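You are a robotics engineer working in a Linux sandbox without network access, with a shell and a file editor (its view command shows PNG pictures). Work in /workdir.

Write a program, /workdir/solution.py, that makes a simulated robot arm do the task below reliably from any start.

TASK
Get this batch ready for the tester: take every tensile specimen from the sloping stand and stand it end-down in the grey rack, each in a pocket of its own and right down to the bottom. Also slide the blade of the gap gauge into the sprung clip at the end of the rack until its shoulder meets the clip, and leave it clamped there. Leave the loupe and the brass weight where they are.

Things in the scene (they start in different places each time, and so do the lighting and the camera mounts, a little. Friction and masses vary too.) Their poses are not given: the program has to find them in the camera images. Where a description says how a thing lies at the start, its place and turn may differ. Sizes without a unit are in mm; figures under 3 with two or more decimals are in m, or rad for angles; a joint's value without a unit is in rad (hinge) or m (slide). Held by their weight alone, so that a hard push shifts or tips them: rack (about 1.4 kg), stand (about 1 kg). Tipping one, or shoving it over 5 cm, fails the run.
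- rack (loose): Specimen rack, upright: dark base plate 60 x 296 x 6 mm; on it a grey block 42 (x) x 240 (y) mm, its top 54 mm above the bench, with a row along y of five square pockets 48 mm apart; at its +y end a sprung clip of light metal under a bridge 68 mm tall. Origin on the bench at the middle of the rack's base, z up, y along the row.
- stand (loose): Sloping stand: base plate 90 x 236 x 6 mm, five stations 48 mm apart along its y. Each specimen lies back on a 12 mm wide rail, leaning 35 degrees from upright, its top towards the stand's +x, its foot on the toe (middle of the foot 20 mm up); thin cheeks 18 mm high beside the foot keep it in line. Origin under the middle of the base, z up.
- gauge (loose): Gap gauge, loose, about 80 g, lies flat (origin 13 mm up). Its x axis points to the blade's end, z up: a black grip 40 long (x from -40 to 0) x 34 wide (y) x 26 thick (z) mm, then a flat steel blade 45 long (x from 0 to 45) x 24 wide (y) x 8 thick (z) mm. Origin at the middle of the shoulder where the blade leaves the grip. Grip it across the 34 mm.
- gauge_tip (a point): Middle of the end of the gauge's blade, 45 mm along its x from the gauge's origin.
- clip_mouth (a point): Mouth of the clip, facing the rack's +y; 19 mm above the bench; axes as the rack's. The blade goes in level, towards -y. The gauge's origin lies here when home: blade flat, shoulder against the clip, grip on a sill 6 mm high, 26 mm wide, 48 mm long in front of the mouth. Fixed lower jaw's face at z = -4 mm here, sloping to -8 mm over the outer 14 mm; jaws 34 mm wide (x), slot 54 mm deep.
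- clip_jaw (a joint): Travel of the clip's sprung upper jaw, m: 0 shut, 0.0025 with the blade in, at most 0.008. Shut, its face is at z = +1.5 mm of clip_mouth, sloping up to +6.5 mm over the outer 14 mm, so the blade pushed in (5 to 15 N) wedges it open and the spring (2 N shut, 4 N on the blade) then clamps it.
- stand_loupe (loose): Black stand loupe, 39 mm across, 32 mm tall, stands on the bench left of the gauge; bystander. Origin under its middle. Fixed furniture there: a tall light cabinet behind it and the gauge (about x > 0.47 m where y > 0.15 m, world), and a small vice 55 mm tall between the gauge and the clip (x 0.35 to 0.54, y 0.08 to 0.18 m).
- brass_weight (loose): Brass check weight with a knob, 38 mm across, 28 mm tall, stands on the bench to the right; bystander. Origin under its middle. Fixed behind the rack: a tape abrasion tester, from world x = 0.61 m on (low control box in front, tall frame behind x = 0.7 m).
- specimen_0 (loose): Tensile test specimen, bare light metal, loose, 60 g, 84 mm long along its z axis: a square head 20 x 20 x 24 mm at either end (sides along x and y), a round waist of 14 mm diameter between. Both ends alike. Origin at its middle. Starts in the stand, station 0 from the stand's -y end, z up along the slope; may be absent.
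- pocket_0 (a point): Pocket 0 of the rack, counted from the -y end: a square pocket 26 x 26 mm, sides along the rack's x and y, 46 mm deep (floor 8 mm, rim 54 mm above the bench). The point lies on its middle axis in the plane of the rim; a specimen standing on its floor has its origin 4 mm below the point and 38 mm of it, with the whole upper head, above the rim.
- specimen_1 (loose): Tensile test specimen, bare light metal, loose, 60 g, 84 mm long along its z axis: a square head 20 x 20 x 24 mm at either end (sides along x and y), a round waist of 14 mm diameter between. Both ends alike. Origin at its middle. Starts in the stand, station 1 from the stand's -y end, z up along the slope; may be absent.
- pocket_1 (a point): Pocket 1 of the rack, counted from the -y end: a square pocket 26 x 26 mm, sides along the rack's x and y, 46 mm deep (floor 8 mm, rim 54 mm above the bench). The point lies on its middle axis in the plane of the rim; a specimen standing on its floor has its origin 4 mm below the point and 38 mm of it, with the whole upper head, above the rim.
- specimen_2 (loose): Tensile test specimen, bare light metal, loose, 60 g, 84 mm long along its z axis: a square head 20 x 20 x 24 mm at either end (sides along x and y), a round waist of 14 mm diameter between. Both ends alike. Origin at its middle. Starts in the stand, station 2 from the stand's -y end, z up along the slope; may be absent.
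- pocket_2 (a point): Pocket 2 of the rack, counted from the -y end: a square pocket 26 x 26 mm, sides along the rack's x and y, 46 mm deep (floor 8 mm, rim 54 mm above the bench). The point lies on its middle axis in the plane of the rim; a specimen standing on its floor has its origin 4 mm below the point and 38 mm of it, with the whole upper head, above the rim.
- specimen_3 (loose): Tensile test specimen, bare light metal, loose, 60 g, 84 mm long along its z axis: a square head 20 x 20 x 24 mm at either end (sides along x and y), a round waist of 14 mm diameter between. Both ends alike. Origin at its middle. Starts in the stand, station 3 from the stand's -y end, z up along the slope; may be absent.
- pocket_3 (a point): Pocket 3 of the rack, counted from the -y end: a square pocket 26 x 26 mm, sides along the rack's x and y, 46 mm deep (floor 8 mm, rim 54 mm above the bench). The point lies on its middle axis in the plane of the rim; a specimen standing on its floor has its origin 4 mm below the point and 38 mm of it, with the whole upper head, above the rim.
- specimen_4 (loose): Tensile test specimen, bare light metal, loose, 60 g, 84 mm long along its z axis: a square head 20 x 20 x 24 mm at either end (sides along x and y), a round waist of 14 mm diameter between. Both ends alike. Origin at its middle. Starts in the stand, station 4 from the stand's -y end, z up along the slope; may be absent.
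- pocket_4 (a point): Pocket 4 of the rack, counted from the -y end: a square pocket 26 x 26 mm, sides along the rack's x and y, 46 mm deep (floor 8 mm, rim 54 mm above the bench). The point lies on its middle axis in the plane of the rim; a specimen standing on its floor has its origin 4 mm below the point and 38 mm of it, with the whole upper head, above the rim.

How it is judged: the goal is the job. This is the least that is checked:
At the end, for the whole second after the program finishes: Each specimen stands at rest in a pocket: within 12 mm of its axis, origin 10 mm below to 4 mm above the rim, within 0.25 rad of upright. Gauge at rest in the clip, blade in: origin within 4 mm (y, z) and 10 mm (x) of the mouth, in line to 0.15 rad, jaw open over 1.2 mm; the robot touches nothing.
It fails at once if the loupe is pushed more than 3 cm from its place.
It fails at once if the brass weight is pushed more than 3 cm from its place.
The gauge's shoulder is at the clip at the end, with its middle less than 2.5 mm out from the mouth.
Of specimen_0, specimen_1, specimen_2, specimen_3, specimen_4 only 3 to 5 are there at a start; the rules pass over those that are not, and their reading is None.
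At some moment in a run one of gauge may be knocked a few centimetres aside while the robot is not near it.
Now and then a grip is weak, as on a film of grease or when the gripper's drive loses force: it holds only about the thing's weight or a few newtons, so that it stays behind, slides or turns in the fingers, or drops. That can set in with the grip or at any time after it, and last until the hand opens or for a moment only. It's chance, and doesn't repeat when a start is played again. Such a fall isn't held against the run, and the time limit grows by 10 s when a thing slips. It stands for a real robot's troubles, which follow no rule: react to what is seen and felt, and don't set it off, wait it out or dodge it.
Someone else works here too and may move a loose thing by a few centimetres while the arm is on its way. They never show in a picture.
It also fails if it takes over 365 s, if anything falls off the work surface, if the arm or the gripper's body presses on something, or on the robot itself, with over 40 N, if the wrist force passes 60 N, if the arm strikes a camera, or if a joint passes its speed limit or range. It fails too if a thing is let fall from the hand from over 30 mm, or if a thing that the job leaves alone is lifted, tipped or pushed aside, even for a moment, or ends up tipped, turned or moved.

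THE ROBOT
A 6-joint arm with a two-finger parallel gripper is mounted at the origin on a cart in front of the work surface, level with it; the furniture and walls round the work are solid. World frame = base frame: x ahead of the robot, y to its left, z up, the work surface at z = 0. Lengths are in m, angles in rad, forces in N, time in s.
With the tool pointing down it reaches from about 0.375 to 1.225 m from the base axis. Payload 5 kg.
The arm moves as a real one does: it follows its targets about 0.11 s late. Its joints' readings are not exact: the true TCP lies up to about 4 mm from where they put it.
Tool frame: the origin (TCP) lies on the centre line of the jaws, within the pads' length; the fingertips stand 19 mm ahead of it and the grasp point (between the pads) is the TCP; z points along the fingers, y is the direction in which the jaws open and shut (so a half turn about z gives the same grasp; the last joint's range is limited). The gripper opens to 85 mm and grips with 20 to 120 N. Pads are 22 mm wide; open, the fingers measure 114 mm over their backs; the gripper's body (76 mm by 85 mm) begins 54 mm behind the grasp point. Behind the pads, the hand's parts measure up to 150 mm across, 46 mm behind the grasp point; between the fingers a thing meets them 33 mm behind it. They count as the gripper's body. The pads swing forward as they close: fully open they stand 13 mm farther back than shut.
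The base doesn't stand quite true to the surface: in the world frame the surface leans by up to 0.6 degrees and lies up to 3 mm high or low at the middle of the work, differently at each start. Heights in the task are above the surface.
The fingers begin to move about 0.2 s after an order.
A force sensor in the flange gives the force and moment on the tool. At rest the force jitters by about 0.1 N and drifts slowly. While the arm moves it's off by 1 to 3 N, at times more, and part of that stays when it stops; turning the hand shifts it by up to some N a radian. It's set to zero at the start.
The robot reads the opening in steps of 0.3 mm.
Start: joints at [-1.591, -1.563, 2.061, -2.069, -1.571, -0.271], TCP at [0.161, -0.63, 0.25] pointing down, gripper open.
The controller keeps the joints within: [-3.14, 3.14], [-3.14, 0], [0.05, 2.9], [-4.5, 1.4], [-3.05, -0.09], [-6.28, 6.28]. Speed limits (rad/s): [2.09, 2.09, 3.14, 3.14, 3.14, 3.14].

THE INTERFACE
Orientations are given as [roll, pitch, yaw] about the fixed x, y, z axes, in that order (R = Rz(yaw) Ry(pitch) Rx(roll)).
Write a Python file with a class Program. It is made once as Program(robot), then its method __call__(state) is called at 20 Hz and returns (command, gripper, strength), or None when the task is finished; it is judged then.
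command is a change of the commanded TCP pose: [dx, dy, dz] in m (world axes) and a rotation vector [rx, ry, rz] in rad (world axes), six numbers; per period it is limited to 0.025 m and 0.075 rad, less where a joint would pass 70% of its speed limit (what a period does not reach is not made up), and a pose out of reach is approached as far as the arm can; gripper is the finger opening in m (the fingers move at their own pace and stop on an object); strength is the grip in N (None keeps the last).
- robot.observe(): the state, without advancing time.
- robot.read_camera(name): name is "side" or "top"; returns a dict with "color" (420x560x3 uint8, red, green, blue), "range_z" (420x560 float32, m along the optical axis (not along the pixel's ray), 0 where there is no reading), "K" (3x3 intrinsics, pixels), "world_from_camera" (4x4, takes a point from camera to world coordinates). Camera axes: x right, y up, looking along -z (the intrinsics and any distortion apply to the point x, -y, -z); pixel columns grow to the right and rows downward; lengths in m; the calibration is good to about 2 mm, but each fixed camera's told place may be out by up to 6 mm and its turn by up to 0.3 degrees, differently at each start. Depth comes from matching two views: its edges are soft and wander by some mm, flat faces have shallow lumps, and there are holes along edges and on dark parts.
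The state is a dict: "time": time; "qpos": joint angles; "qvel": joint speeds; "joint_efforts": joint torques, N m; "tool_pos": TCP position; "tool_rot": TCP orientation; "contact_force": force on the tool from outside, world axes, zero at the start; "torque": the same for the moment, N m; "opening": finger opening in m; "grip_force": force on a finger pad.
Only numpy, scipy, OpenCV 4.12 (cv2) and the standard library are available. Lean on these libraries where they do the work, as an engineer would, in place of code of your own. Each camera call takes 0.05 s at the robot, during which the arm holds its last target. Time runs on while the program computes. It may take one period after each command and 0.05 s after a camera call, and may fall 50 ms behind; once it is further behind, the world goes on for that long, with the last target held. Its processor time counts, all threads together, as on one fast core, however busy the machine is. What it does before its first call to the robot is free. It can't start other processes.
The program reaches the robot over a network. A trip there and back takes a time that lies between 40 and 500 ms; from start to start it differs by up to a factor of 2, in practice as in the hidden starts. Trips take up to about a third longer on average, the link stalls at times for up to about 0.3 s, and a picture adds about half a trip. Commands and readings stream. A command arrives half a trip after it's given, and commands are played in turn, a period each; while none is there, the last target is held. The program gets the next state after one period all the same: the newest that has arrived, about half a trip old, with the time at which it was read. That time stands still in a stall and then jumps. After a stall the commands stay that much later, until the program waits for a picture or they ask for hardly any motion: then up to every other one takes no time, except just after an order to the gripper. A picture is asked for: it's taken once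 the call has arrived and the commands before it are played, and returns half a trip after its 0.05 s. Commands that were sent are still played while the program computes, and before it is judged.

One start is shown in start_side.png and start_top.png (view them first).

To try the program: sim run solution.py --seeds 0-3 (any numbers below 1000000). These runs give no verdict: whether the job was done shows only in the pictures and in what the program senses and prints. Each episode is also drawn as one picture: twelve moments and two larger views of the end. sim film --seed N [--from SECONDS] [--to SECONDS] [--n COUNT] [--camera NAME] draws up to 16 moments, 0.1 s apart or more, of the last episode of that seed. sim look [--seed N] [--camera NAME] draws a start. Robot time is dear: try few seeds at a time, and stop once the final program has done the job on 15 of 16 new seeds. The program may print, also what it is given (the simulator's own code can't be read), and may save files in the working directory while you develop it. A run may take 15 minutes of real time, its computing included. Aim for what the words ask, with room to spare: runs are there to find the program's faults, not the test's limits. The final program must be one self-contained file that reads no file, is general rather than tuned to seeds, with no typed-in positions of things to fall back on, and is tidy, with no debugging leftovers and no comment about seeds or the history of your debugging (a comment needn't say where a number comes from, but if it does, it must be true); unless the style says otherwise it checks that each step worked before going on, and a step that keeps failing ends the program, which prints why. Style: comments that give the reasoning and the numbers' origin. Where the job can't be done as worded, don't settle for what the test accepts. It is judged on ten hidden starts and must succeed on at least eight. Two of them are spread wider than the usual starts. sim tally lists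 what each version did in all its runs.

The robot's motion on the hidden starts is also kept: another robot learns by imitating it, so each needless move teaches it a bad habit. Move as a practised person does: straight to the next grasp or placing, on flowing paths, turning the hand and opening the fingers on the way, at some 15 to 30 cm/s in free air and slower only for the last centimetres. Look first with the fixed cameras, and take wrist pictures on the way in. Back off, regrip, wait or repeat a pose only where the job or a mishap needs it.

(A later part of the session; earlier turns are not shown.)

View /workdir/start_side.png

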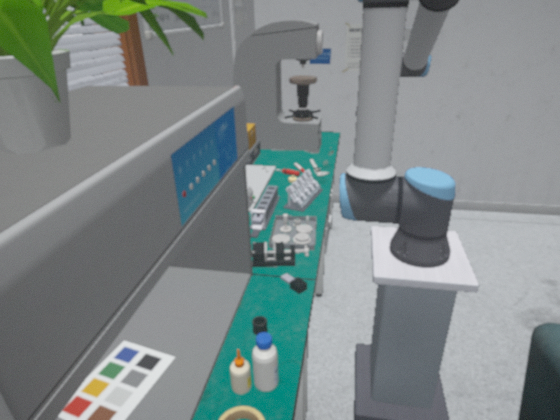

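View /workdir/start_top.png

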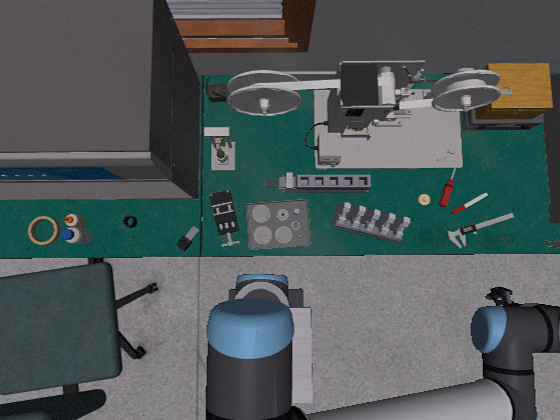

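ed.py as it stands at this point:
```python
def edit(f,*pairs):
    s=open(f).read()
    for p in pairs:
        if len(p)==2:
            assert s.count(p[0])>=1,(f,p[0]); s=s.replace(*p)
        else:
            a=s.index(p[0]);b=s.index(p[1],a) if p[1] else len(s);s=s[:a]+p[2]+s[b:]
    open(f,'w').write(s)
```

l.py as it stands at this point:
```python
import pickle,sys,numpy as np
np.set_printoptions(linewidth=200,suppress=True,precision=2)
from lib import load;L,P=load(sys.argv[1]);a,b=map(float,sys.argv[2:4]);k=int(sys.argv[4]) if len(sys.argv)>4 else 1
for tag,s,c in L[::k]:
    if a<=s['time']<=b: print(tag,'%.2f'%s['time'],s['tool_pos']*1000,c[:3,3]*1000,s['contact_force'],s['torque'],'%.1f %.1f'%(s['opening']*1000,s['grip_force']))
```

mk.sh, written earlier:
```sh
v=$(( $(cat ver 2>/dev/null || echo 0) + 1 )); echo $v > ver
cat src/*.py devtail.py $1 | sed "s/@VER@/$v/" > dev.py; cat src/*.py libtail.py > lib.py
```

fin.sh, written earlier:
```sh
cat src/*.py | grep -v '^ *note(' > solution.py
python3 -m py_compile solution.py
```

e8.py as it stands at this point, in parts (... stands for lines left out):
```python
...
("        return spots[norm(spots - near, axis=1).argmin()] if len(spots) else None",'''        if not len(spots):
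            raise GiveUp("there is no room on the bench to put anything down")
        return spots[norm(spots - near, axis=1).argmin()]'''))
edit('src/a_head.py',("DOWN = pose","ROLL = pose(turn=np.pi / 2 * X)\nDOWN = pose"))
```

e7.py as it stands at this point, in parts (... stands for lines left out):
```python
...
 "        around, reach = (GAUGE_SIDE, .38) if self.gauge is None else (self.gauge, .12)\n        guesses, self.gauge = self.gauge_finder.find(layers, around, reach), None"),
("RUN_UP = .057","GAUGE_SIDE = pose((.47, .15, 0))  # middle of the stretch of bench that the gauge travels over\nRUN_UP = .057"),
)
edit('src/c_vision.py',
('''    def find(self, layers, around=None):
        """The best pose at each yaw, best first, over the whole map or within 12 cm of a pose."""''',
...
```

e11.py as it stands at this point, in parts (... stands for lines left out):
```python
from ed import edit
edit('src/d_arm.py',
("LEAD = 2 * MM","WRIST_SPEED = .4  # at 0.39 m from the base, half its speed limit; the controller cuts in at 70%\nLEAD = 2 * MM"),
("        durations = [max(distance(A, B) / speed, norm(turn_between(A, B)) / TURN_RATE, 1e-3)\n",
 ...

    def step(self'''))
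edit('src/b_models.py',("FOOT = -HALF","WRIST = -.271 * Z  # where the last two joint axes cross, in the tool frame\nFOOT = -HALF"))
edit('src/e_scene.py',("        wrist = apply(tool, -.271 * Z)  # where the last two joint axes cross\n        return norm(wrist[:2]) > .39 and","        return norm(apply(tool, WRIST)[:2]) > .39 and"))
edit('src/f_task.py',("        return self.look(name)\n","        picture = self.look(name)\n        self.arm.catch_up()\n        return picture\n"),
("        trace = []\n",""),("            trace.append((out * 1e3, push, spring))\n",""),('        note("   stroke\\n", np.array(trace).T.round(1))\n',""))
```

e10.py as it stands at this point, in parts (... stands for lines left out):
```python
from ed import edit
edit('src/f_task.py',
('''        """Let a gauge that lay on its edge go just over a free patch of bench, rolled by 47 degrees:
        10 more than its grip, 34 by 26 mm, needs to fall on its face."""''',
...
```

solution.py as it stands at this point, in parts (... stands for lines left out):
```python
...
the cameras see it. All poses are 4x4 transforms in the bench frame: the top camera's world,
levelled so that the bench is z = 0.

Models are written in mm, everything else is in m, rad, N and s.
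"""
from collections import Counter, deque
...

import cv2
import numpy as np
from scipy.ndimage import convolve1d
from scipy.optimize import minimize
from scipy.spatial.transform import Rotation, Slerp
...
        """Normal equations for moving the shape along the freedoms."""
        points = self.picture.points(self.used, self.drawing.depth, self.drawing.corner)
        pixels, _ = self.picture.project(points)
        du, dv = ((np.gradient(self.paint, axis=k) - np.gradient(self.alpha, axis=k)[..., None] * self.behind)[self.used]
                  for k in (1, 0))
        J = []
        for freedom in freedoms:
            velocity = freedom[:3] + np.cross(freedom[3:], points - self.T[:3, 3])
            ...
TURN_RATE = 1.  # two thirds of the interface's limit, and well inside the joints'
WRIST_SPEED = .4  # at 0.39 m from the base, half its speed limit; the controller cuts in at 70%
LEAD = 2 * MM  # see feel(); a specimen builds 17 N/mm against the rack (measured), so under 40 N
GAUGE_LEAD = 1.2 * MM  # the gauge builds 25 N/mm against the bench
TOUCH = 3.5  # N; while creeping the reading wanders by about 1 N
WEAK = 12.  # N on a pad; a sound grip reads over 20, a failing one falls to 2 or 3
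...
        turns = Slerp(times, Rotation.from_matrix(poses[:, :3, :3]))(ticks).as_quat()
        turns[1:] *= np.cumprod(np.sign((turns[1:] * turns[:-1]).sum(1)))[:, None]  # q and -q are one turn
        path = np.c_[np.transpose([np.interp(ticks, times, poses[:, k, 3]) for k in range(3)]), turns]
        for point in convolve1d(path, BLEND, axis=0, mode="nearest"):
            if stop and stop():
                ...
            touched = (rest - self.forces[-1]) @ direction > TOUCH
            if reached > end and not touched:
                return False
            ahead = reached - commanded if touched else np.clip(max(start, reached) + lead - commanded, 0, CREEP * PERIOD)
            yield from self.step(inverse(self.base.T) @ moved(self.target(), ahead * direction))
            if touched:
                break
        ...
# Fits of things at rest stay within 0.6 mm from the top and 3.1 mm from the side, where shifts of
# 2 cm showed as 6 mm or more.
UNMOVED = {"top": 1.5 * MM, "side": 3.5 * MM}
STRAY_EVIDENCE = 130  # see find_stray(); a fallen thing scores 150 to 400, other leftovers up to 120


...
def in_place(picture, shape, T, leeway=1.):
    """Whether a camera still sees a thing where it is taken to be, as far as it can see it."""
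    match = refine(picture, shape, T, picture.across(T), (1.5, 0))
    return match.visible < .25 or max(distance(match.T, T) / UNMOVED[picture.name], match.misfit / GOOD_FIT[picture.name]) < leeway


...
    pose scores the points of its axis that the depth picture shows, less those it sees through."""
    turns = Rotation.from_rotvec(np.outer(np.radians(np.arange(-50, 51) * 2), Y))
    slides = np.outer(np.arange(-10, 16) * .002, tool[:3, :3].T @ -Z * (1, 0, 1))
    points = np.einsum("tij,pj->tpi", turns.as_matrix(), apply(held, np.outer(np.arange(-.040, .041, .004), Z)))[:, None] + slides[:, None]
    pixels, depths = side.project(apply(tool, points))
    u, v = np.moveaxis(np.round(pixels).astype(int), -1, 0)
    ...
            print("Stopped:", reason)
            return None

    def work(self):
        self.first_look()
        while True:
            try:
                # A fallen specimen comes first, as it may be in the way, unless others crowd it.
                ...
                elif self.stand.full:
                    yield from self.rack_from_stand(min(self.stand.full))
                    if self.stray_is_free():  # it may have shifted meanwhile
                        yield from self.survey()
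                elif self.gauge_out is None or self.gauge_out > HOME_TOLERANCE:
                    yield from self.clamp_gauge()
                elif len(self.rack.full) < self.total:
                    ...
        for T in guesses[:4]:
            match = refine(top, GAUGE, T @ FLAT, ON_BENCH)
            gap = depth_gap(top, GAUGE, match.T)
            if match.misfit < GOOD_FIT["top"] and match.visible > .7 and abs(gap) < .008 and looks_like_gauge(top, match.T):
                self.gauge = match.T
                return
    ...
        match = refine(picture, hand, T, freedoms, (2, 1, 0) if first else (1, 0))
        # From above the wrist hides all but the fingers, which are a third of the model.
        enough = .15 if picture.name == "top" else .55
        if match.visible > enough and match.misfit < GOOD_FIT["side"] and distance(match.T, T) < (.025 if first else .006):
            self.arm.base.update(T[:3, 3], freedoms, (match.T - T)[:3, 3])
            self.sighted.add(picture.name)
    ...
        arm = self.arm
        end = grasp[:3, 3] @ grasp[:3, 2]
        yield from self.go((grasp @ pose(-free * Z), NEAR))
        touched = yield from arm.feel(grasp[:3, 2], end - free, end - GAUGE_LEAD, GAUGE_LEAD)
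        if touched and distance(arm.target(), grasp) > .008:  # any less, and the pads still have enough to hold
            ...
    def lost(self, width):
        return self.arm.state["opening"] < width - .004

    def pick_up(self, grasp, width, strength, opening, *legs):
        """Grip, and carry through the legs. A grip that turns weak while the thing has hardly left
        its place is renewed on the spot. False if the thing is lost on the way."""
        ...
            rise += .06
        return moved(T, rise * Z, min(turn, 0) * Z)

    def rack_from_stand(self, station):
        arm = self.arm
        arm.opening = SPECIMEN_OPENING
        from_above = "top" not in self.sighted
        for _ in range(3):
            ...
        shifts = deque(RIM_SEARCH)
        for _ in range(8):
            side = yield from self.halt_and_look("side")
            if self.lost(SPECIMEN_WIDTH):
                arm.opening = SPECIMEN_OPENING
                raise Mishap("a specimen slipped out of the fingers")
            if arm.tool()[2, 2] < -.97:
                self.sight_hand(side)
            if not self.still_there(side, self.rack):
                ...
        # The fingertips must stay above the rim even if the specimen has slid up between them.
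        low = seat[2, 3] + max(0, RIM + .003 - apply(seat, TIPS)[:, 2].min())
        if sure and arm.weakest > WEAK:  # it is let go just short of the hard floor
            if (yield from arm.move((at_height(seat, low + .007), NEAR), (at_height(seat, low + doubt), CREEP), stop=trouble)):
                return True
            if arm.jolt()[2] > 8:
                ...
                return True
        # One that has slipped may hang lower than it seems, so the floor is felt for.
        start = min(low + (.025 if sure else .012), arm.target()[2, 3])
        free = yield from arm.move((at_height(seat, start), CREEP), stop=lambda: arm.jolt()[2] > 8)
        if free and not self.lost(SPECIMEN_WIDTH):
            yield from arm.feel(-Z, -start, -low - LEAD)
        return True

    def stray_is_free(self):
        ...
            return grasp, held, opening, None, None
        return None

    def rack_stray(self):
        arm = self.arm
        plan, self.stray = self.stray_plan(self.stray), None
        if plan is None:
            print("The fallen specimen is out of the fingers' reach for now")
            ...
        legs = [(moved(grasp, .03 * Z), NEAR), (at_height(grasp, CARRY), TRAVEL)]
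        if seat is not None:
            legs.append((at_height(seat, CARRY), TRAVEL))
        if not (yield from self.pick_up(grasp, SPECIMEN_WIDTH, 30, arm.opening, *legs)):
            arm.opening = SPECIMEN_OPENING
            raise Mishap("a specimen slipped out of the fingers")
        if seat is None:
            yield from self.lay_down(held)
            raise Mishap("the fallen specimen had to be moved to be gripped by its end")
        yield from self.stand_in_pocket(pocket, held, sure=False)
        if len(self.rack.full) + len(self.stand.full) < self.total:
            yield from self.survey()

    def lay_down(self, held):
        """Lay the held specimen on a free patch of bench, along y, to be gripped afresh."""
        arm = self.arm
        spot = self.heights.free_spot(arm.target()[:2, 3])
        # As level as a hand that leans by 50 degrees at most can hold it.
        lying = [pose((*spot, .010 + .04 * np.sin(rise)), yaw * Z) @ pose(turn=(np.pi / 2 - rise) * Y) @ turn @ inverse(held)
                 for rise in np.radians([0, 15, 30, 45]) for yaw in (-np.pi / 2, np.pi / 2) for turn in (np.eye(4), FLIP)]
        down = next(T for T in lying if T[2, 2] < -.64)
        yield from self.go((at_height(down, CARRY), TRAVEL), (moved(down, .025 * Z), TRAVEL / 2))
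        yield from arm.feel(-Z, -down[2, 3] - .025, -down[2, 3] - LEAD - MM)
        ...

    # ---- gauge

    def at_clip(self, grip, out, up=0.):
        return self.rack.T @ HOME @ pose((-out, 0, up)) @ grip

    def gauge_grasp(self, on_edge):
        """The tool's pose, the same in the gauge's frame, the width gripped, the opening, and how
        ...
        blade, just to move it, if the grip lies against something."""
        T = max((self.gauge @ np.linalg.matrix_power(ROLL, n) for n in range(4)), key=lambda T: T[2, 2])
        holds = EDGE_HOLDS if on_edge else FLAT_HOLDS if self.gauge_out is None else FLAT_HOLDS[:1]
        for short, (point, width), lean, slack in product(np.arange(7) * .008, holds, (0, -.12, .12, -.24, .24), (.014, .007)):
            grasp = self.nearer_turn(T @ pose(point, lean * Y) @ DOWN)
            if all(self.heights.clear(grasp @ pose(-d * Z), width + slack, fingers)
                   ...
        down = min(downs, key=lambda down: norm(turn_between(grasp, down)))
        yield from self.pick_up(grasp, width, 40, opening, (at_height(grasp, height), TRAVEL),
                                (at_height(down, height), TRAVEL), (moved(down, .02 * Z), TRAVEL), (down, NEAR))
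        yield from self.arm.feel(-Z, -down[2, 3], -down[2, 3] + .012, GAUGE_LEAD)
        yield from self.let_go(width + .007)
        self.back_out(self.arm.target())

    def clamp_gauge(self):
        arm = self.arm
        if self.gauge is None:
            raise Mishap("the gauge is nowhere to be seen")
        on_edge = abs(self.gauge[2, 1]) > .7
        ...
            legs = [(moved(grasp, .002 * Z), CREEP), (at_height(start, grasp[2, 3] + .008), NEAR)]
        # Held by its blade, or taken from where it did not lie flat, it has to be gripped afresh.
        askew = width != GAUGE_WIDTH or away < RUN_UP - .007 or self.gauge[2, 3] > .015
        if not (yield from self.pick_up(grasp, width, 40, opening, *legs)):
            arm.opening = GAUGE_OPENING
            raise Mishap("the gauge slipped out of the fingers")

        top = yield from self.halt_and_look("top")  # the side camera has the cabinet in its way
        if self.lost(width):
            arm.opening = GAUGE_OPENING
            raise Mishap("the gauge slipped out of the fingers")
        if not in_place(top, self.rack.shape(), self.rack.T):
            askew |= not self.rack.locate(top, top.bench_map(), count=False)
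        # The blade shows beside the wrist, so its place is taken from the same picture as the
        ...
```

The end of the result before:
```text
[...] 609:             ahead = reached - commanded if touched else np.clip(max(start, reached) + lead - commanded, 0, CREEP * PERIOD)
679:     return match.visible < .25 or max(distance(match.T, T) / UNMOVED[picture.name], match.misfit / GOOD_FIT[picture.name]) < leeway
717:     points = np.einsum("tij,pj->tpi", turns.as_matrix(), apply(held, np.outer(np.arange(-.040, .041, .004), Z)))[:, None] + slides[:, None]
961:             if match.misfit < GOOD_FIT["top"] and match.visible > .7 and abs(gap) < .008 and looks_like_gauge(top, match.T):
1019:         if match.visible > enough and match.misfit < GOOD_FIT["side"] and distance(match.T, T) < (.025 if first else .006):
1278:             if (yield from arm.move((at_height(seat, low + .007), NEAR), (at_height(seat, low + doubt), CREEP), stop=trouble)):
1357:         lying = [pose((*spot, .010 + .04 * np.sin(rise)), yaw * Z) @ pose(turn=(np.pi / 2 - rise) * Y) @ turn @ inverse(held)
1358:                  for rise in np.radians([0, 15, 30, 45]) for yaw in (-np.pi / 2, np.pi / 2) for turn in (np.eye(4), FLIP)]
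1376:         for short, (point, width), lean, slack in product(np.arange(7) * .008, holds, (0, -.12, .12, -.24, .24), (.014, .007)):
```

```bash
cd /workdir; export OMP_NUM_THREADS=1; cat > e12.py <<'E'
from ed import edit
edit('src/a_head.py',
("Models are written in mm,","""The arm takes the specimens in turn and then the gauge, and a last look from above checks the whole
job. Each action is a generator of commands. One that goes wrong raises Mishap: the arm draws aside,
the scene is surveyed, and the work goes on from what is seen.

Models are written in mm,"""))
edit('src/c_vision.py',
("        du, dv = ((np.gradient(self.paint, axis=k) - np.gradient(self.alpha, axis=k)[..., None] * self.behind)[self.used]\n                  for k in (1, 0))\n",
 "        du, dv = (np.gradient(self.paint, axis=k)[self.used]\n                  - (np.gradient(self.alpha, axis=k)[..., None] * self.behind)[self.used] for k in (1, 0))\n"))
edit('src/d_arm.py',
("GAUGE_LEAD = 1.2 * MM  # the gauge builds","SHORT_LEAD = 1.2 * MM  # for stiffer contacts: the gauge builds"),
("            ahead = reached - commanded if touched else np.clip(max(start, reached) + lead - commanded, 0, CREEP * PERIOD)\n",
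 "            allowed = max(start, reached) + lead\n            ahead = reached - commanded if touched else np.clip(allowed - commanded, 0, CREEP * PERIOD)\n"))
edit('src/e_scene.py',
("STRAY_EVIDENCE = 130","STRAY_EVIDENCE = 140"),("a fallen thing scores 150 to 400","a fallen thing in full view scores 150 to 400"),(", other leftovers up to 120",", clutter up to 120"),
("    return match.visible < .25 or max(distance(match.T, T) / UNMOVED[picture.name], match.misfit / GOOD_FIT[picture.name]) < leeway",
 "    excess = max(distance(match.T, T) / UNMOVED[picture.name], match.misfit / GOOD_FIT[picture.name])\n    return match.visible < .25 or excess < leeway"),
("    points = np.einsum(\"tij,pj->tpi\", turns.as_matrix(), apply(held, np.outer(np.arange(-.040, .041, .004), Z)))",
 "    axis = apply(held, np.outer(np.arange(-.040, .041, .004), Z))\n    points = np.einsum(\"tij,pj->tpi\", turns.as_matrix(), axis)"))
edit('src/f_task.py',("GAUGE_LEAD","SHORT_LEAD"),
("            if match.misfit < GOOD_FIT[\"top\"] and match.visible > .7 and abs(gap) < .008 and looks_like_gauge(top, match.T):",
 "            fits = match.misfit < GOOD_FIT[\"top\"] and match.visible > .7 and abs(gap) < .008\n            if fits and looks_like_gauge(top, match.T):"),
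("        if match.visible > enough and match.misfit < GOOD_FIT[\"side\"] and distance(match.T, T) < (.025 if first else .006):",
 "        plausible = .025 if first else .006  # at first the arm's and the camera's errors add up\n        if match.visible > enough and match.misfit < GOOD_FIT[\"side\"] and distance(match.T, T) < plausible:"),
("            if (yield from arm.move((at_height(seat, low + .007), NEAR), (at_height(seat, low + doubt), CREEP), stop=trouble)):",
 "            legs = (at_height(seat, low + .007), NEAR), (at_height(seat, low + doubt), CREEP)\n            if (yield from arm.move(*legs, stop=trouble)):"),
("        lying = [pose((*spot, .010","        down = next(T",'''        lying = [pose((*spot, .010 + .04 * np.sin(rise)), yaw * Z) @ pose(turn=(np.pi / 2 - rise) * Y) @ turn
                 for rise, yaw, turn in product(np.radians([0, 15, 30, 45]), np.radians([-90, 90]), (np.eye(4), FLIP))]
'''),
("next(T for T in lying if T[2, 2] < -.64)","next(T for T in lying @ inverse(held) if T[2, 2] < -.64)"),
("        for short, (point, width), lean, slack in product(np.arange(7) * .008, holds, (0, -.12, .12, -.24, .24), (.014, .007)):",
 "        leans, slacks = (0, -.12, .12, -.24, .24), (.014, .007)\n        for short, (point, width), lean, slack in product(np.arange(7) * .008, holds, leans, slacks):"),
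("    def pick_up(self",'''    def check_held(self, name, width):
        if self.lost(width):
            self.arm.opening = width + .014
            raise Mishap(f"{name} slipped out of the fingers")

    def pick_up(self'''),
('''            if self.lost(SPECIMEN_WIDTH):
                arm.opening = SPECIMEN_OPENING
                raise Mishap("a specimen slipped out of the fingers")
''','''            self.check_held("a specimen", SPECIMEN_WIDTH)
'''),
('''        if not (yield from self.pick_up(grasp, SPECIMEN_WIDTH, 30, arm.opening, *legs)):
            arm.opening = SPECIMEN_OPENING
            raise Mishap("a specimen slipped out of the fingers")
''','''        yield from self.pick_up(grasp, SPECIMEN_WIDTH, 30, arm.opening, *legs)
        self.check_held("a specimen", SPECIMEN_WIDTH)
'''),
('''        if not (yield from self.pick_up(grasp, width, 40, opening, *legs)):
            arm.opening = GAUGE_OPENING
            raise Mishap("the gauge slipped out of the fingers")
''','''        yield from self.pick_up(grasp, width, 40, opening, *legs)
        self.check_held("the gauge", width)
'''),
('''        if self.lost(width):
            arm.opening = GAUGE_OPENING
            raise Mishap("the gauge slipped out of the fingers")
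''','''        self.check_held("the gauge", width)  # readings lag, so a loss at the end shows only now
'''),
("        yield from self.arm.feel(-Z, -down[2, 3], -down[2, 3] + .012","        self.check_held(\"the gauge\", width)\n        yield from self.arm.feel(-Z, -down[2, 3], -down[2, 3] + .012"),
('''        free = yield from arm.move((at_height(seat, start), CREEP), stop=lambda: arm.jolt()[2] > 8)
        if free and not self.lost(SPECIMEN_WIDTH):
            yield from arm.feel(-Z, -start, -low - LEAD)
''','''        if (yield from arm.move((at_height(seat, start), CREEP),
                                stop=lambda: arm.jolt()[2] > 8 or self.lost(SPECIMEN_WIDTH))):
            yield from arm.feel(-Z, -start, -low - LEAD)
        self.check_held("a specimen", SPECIMEN_WIDTH)
'''),
('''        if len(self.rack.full) + len(self.stand.full) < self.total:
            yield from self.survey()
''','''        yield from self.survey()
'''),
("    def work(self):\n","    def work(self):\n        \"\"\"Do whatever is next by the latest look, until a survey shows the job done.\"\"\"\n"),
("    def rack_from_stand(self, station):\n","    def rack_from_stand(self, station):\n        \"\"\"Take the specimen in a station, after a look from just short of it, to a free pocket.\"\"\"\n"),
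("    def rack_stray(self):\n","    def rack_stray(self):\n        \"\"\"Pick up a fallen specimen and rack it, or lay it where it can be gripped by its end.\"\"\"\n"),
("    def clamp_gauge(self):\n","    def clamp_gauge(self):\n        \"\"\"Take the gauge from wherever it is and push it home, then check from above.\"\"\"\n"),
("    def at_clip(self, grip, out, up=0.):\n","    def at_clip(self, grip, out, up=0.):\n        \"\"\"The tool pose that holds the gauge in line with the clip, out and up from home.\"\"\"\n"),
)
E
python3 e12.py; sh fin.sh; sh mk.sh; awk 'length>120{print NR": "$0}' solution.py; python3 - <<'E'
import re,collections
s=open('solution.py').read()
names=set(re.findall(r'def (\w+)',s))|set(re.findall(r'\b[A-Z][A-Z_]{2,}\b',s))|{'Counter','deque','lru_cache','product','convolve1d','minimize','Slerp'}
print([n for n in names if len(re.findall(r'\b'+n+r'\b',s))<2])
E
sim run solution.py --seeds 100-103 2>&1 | cut -c1-200
```

```text
['MORPH_CLOSE', 'CC_STAT_AREA', 'MORPH_ELLIPSE', '__call__', 'BLADE', 'INTER_AREA']
seed 100: ran (52.93 s, 1.27 s of it while the program computed)
  peaks (forces smoothed over 0.04 s; joint_speed as a share of its limit): {'wrist_N': 17.05, 'joint_speed': 0.3}; upsets: ['gauge knocked at 18.2 s']
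  printed:
    At 40 s: weak grip, gripping again
    Done: 4 specimens in the rack, the gauge in the clip.
seed 101: ran (55.54 s, 1.42 s of it while the program computed)
  peaks (forces smoothed over 0.04 s; joint_speed as a share of its limit): {'wrist_N': 20.69, 'joint_speed': 0.31}; upsets: ['gauge knocked at 30.5 s']
  printed:
    Done: 4 specimens in the rack, the gauge in the clip.
seed 102: ran (55.34 s, 1.99 s of it while the program computed)
  peaks (forces smoothed over 0.04 s; joint_speed as a share of its limit): {'wrist_N': 19.78, 'joint_speed': 0.31}; upsets: ['rack was moved 26 mm at 6.6 s', 'gauge knocked at 52.8 s']
  printed:
    At 7 s: the rack has been moved
    At 18 s: weak grip, gripping again
    Done: 4 specimens in the rack, the gauge in the clip.
seed 103: ran (54.46 s, 1.53 s of it while the program computed)
  peaks (forces smoothed over 0.04 s; joint_speed as a share of its limit): {'wrist_N': 21.06, 'joint_speed': 0.31}; upsets: ['rack was moved 18 mm at 7.3 s', 'gauge knocked at 33.3 s']
  printed:
    Done: 4 specimens in the rack, the gauge in the clip.
seed 100 drawn, picture: /workdir/pics/film_53_100.png
seed 101 drawn, picture: /workdir/pics/film_53_101.png
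seed 102 drawn, picture: /workdir/pics/film_53_102.png
seed 103 drawn, picture: /workdir/pics/film_53_103.png
4 run
```

View /workdir/pics/film_53_102.png

```bash
cd /workdir; sed -i '/^BLADE = .045$/d' src/b_models.py; sh fin.sh; sed -n '/--- motion/,/^class Bench/p' solution.py | head -c 16000; python3 l.py 6934_5 51 53 3 | cut -c1-60
```

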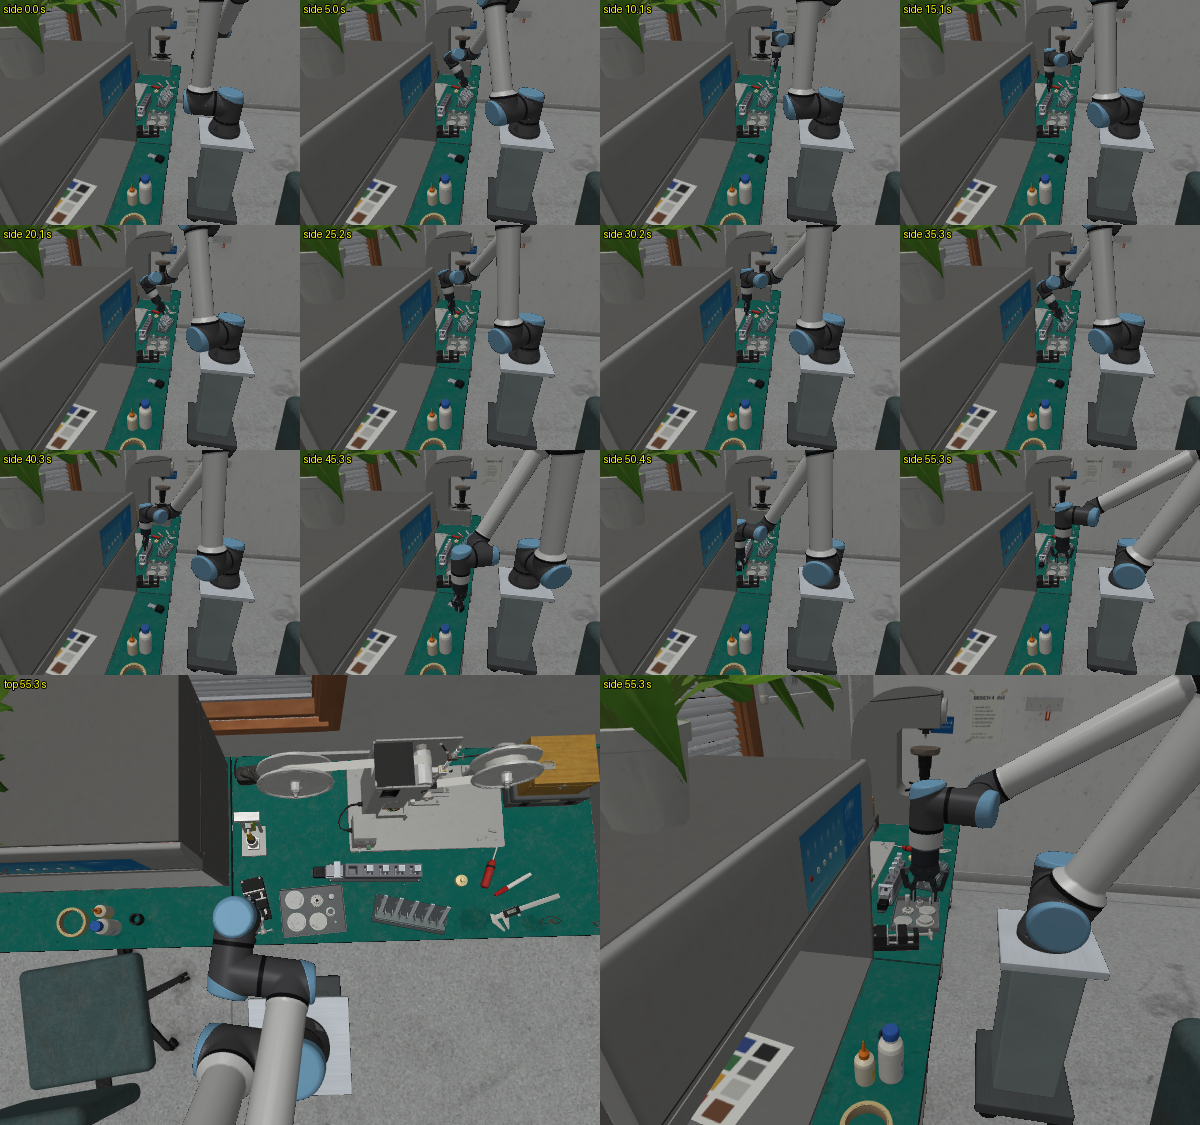

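```text
# -------------------------------------------------------------------------------------- motion

PERIOD = .05
TRAVEL, NEAR, CREEP = .26, .09, .03  # speeds in free air, next to things, and into contact
TURN_RATE = 1.  # two thirds of the interface's limit, and well inside the joints'
WRIST_SPEED = .4  # at 0.39 m from the base, half its speed limit; the controller cuts in at 70%
LEAD = 2 * MM  # see feel(); a specimen builds 17 N/mm against the rack (measured), so under 40 N
SHORT_LEAD = 1.2 * MM  # for stiffer contacts: the gauge builds 25 N/mm against the bench
TOUCH = 3.5  # N; while creeping the reading wanders by about 1 N
WEAK = 12.  # N on a pad; a sound grip reads over 20, a failing one falls to 2 or 3
BLEND = np.hanning(9)[1:-1] / np.hanning(9).sum()  # rounds starts, corners and stops over 0.35 s


class Arm:
    """Moves the hand through poses in the bench frame. Its actions are generators of commands."""

    def __init__(self, state):
        self.base = None  # Alignment of the base frame; set once the bench has been seen
        self.forces = deque(maxlen=10)
        self.weakest = np.inf  # least pad force since the last grip
        self.take(state)
        self.commanded = self.reading()
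        self.opening, self.strength = state["opening"], None

    def take(self, state):
        self.state = state
        self.weakest = min(self.weakest, state["grip_force"])
        self.forces.append(np.asarray(state["contact_force"]))

    def reading(self):
        return pose(self.state["tool_pos"], Rotation.from_euler("xyz", self.state["tool_rot"]).as_rotvec())

    def tool(self):
        return self.base.T @ self.reading()

    def target(self):
        return self.base.T @ self.commanded

    def jolt(self):
        """Change of force over the last half second. The sensor's offset swings by 10 N a radian
        as the hand turns, so the force itself says little; a contact comes on faster than that."""
        return self.forces[-1] - self.forces[0]

    def catch_up(self):
        """Commands are changes, and the controller does not make up for one that it has cut short.
        So if the arm has come to rest elsewhere than it was told, carry on from there."""
        off = distance(self.reading(), self.commanded) + .1 * norm(turn_between(self.reading(), self.commanded))
        if off > 2 * MM and norm(self.state["qvel"]) < .02:
            self.commanded = self.reading()

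    def step(self, goal):
        """One period, towards a pose in the base frame."""
        command = np.r_[goal[:3, 3] - self.commanded[:3, 3], turn_between(self.commanded, goal)]
        self.commanded = goal
        yield command, self.opening, self.strength

    def move(self, *legs, stop=None):
        """One flowing path through legs of (pose, speed). Returns False if stop() cut it short."""
        poses = [self.commanded] + [inverse(self.base.T) @ T for T, _ in legs]
        durations = [max(distance(A, B) / speed, norm(turn_between(A, B)) / TURN_RATE,
                         norm(apply(A, WRIST) - apply(B, WRIST)) / WRIST_SPEED, 1e-3)
                     for A, B, (_, speed) in zip(poses, poses[1:], legs)]
        times = np.r_[0, np.cumsum(durations)]
        pad = len(BLEND) // 2
        ticks = np.clip(np.arange(1 - pad, np.ceil(times[-1] / PERIOD) + pad + 1) * PERIOD, 0, times[-1])
        poses = np.array(poses)
        turns = Slerp(times, Rotation.from_matrix(poses[:, :3, :3]))(ticks).as_quat()
        turns[1:] *= np.cumprod(np.sign((turns[1:] * turns[:-1]).sum(1)))[:, None]  # q and -q are one turn
        path = np.c_[np.transpose([np.interp(ticks, times, poses[:, k, 3]) for k in range(3)]), turns]
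        for point in convolve1d(path, BLEND, axis=0, mode="nearest"):
            if stop and stop():
                return False
            yield from self.step(pose(point[:3], Rotation.from_quat(point[3:]).as_rotvec()))
        return True

    def wait(self, done, limit=1.5):
        """Hold still until done(). The limit covers a slow trip, a stall and the fingers' delay."""
        for _ in range(round(limit / PERIOD)):
            if done():
                return True
            yield from self.step(self.commanded)
        return False

    def pause(self, seconds):
        yield from self.wait(lambda: False, seconds)

    def feel(self, direction, start, end, lead=LEAD):
        """Creep along a direction until the TCP has passed `end`; like `start`, this is a distance
        from the origin along the direction. True if something is touched on the way.

        Contact is hard and is reported some 0.35 s late, too late to stop. So the command is never
        let more than `lead` ahead of the last place known to be free, which is `start` at first and
        then the place last reported. That bounds the force, also when the link stalls."""
        rest = np.median(self.forces, axis=0)
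        for _ in range(round((3 + (end - start) / lead) / PERIOD)):  # any longer, and it is stuck
            reached, commanded = self.tool()[:3, 3] @ direction, self.target()[:3, 3] @ direction
            touched = (rest - self.forces[-1]) @ direction > TOUCH
            if reached > end and not touched:
                return False
            allowed = max(start, reached) + lead
            ahead = reached - commanded if touched else np.clip(allowed - commanded, 0, CREEP * PERIOD)
            yield from self.step(inverse(self.base.T) @ moved(self.target(), ahead * direction))
            if touched:
                break
        return True


# --------------------------------------------------------------------------------------- scene

# Misfits of right poses are 0.2 to 0.55 from the top and up to 0.6 from the side, with its clutter.
GOOD_FIT = {"top": .7, "side": .8}
# Fits of things at rest stay within 0.6 mm from the top and 3.1 mm from the side, where shifts of
# 2 cm showed as 6 mm or more.
UNMOVED = {"top": 1.5 * MM, "side": 3.5 * MM}
STRAY_EVIDENCE = 140  # see find_stray(); a fallen thing in full view scores 150 to 400, clutter up to 120


class Holder:
    """The rack or the stand: where it is, and which of its places hold a specimen."""

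    def __init__(self, name, body, places, likely):
        self.name, self.body, self.places = name, body, places
        self.T, self.full = None, set(likely)
        self.finder = Finder(self.shape(), np.arange(-.6, .61, .05))

    def shape(self):
        shape = Shape().add(self.body)
        for i in self.full:
            shape.add(SPECIMEN, self.places[i])
        return shape

    def place(self, i):
        return self.T @ self.places[i]

    def count(self, top, T, places=range(5)):
        """Bring `full` up to date, for those of the places that the picture shows."""
        for i in places:
            # A head may stand 3 mm off its place, so its highest pixels are taken. Measured:
            # within 6 mm with a specimen there, over 25 mm without.
            gap = depth_gap(top, HEAD, T @ self.places[i], 20)
            if abs(gap) < .013:
                self.full.add(i)
            elif gap > 0:
                self.full.discard(i)

    def locate(self, top, layers, count=True):
        """Find it in a top picture; False if it is not seen well. Its specimens are to be counted
        only with the hand well away, as a finger can pass for one."""
        if self.T is None:
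            guesses = self.finder.find(layers)[:1]
        else:  # specimens have come or gone since the first search, so it takes new templates
            finder = Finder(self.shape(), yaw_of(self.T) + np.arange(-.3, .31, .1))
            guesses = [self.T] + finder.find(layers, self.T)[:1]
        if not guesses:
            return False
        T = max((refine(top, self.shape(), T, ON_BENCH, (2, 1)) for T in guesses), key=lambda match: match.gain).T
        before = set(self.full)
        if count:
            self.count(top, T)
        match = refine(top, self.shape(), T, ON_BENCH, (1, 0))
        if match.misfit > GOOD_FIT["top"] or match.visible < .6:
            self.full = before
            return False
        self.T = match.T
        return True


def in_place(picture, shape, T, leeway=1.):
    """Whether a camera still sees a thing where it is taken to be, as far as it can see it."""
    match = refine(picture, shape, T, picture.across(T), (1.5, 0))
    excess = max(distance(match.T, T) / UNMOVED[picture.name], match.misfit / GOOD_FIT[picture.name])
    return match.visible < .25 or excess < leeway


def brightness(picture, shape, T):
    drawing = Drawing(picture, shape, T, margin=1)
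    return np.average(picture.color[drawing.window].mean(-1), weights=drawing.solid + 1e-9)


def looks_like_gauge(picture, T):
    """The fits allow any shades, so this checks them: a black grip and a bright blade."""
    return brightness(picture, BLADE_TOP, T) > 1.8 * brightness(picture, GRIP_TOP, T)


def drawn_back(top, rack, T, least, most):
    """How far back along its blade from T the gauge lies, between two limits in mm. The rack is
    drawn with it, or else the bright clip would pass for more blade."""
    body, T, backs = rack.shape(), inverse(rack.T) @ T, np.arange(least, most + 1) * MM
    gains = np.array([Match(top, Shape().add(body).add(GAUGE, T @ pose(-back * X)), rack.T).gain for back in backs])
    # The peak is broad and rough; a parabola through it gives 0.6 mm (standard deviation, measured).
    peak = backs[np.argmax(convolve1d(gains, [1, 2, 1], mode="nearest"))]
    near, fine = abs(backs - peak) < 6.5 * MM, peak + np.linspace(-2, 2, 41) * MM
    return fine[np.polyval(np.polyfit(backs[near], gains[near], 2), fine).argmax()]


def gauge_out(top, rack):
    """How far the gauge's shoulder is out from the clip's mouth; None unless the blade is clamped,
    which it is once it is well past the 14 mm of ramp."""
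    out = drawn_back(top, rack, rack.T @ HOME, -7, 28)
    gap = depth_gap(top, GRIP_TOP, rack.T @ HOME @ pose(-out * X))
    return out if abs(gap) < .01 and out < .027 else None


def hang(side, tool, held):
    """How a specimen that was gripped as `held` lies in the hand now, and how much better that
    scores than `held`. The pads leave it free to turn about their normal and to slide. Each such
    pose scores the points of its axis that the depth picture shows, less those it sees through."""
    turns = Rotation.from_rotvec(np.outer(np.radians(np.arange(-50, 51) * 2), Y))
    slides = np.outer(np.arange(-10, 16) * .002, tool[:3, :3].T @ -Z * (1, 0, 1))
    axis = apply(held, np.outer(np.arange(-.040, .041, .004), Z))
    points = np.einsum("tij,pj->tpi", turns.as_matrix(), axis)[:, None] + slides[:, None]
    pixels, depths = side.project(apply(tool, points))
    u, v = np.moveaxis(np.round(pixels).astype(int), -1, 0)
    seen = side.depth[v.clip(0, side.depth.shape[0] - 1), u.clip(0, side.depth.shape[1] - 1)]
    gap = seen - (depths - .01)  # the axis lies about 1 cm under the surface
    counts = (seen > 0) & ((abs(points[..., 0]) > .014) | (points[..., 2] > .02))  # clear of the fingers
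    score = cv2.GaussianBlur((counts * ((abs(gap) < .025) * 1. - (gap > .035))).sum(-1), (0, 0), 1.3)
    turn, slide = np.unravel_index(score.argmax(), score.shape)
    return pose(slides[slide], turns[turn].as_rotvec()) @ held, score.max() - score[50, 10]


class Bench:
touch 51.01 [536.4 -72.1  30. ] [534.3 -69.8  79.1] [ 4.6 -2
touch 51.15 [534.7 -71.2  38.5] [522.3 -54.3 103.2] [ 0.  -0
touch 51.31 [534.6 -70.2  70.1] [499.9 -25.7 114.9] [ 0.5 -1
touch 51.46 [526.1 -58.6  97.9] [476.7   3.8 125.5] [ 0.8 -1
touch 51.61 [506.9 -34.2 111.7] [453.5  33.3 136.2] [ 0.  -2
touch 51.76 [484.   -5.1 122.5] [430.4  62.8 146.9] [ 0.6 -1
touch 51.91 [460.8  24.4 133.1] [407.2  92.3 157.5] [-1.3  0
touch 52.06 [437.7  53.9 143.8] [388.2 116.5 166.3] [-1.3 -0
touch 52.21 [414.5  83.4 154.4] [383.3 122.6 168.5] [-0.5 -1
survey 52.36 [393.9 109.5 163.8] [383.3 122.7 168.5] [-0.2
```

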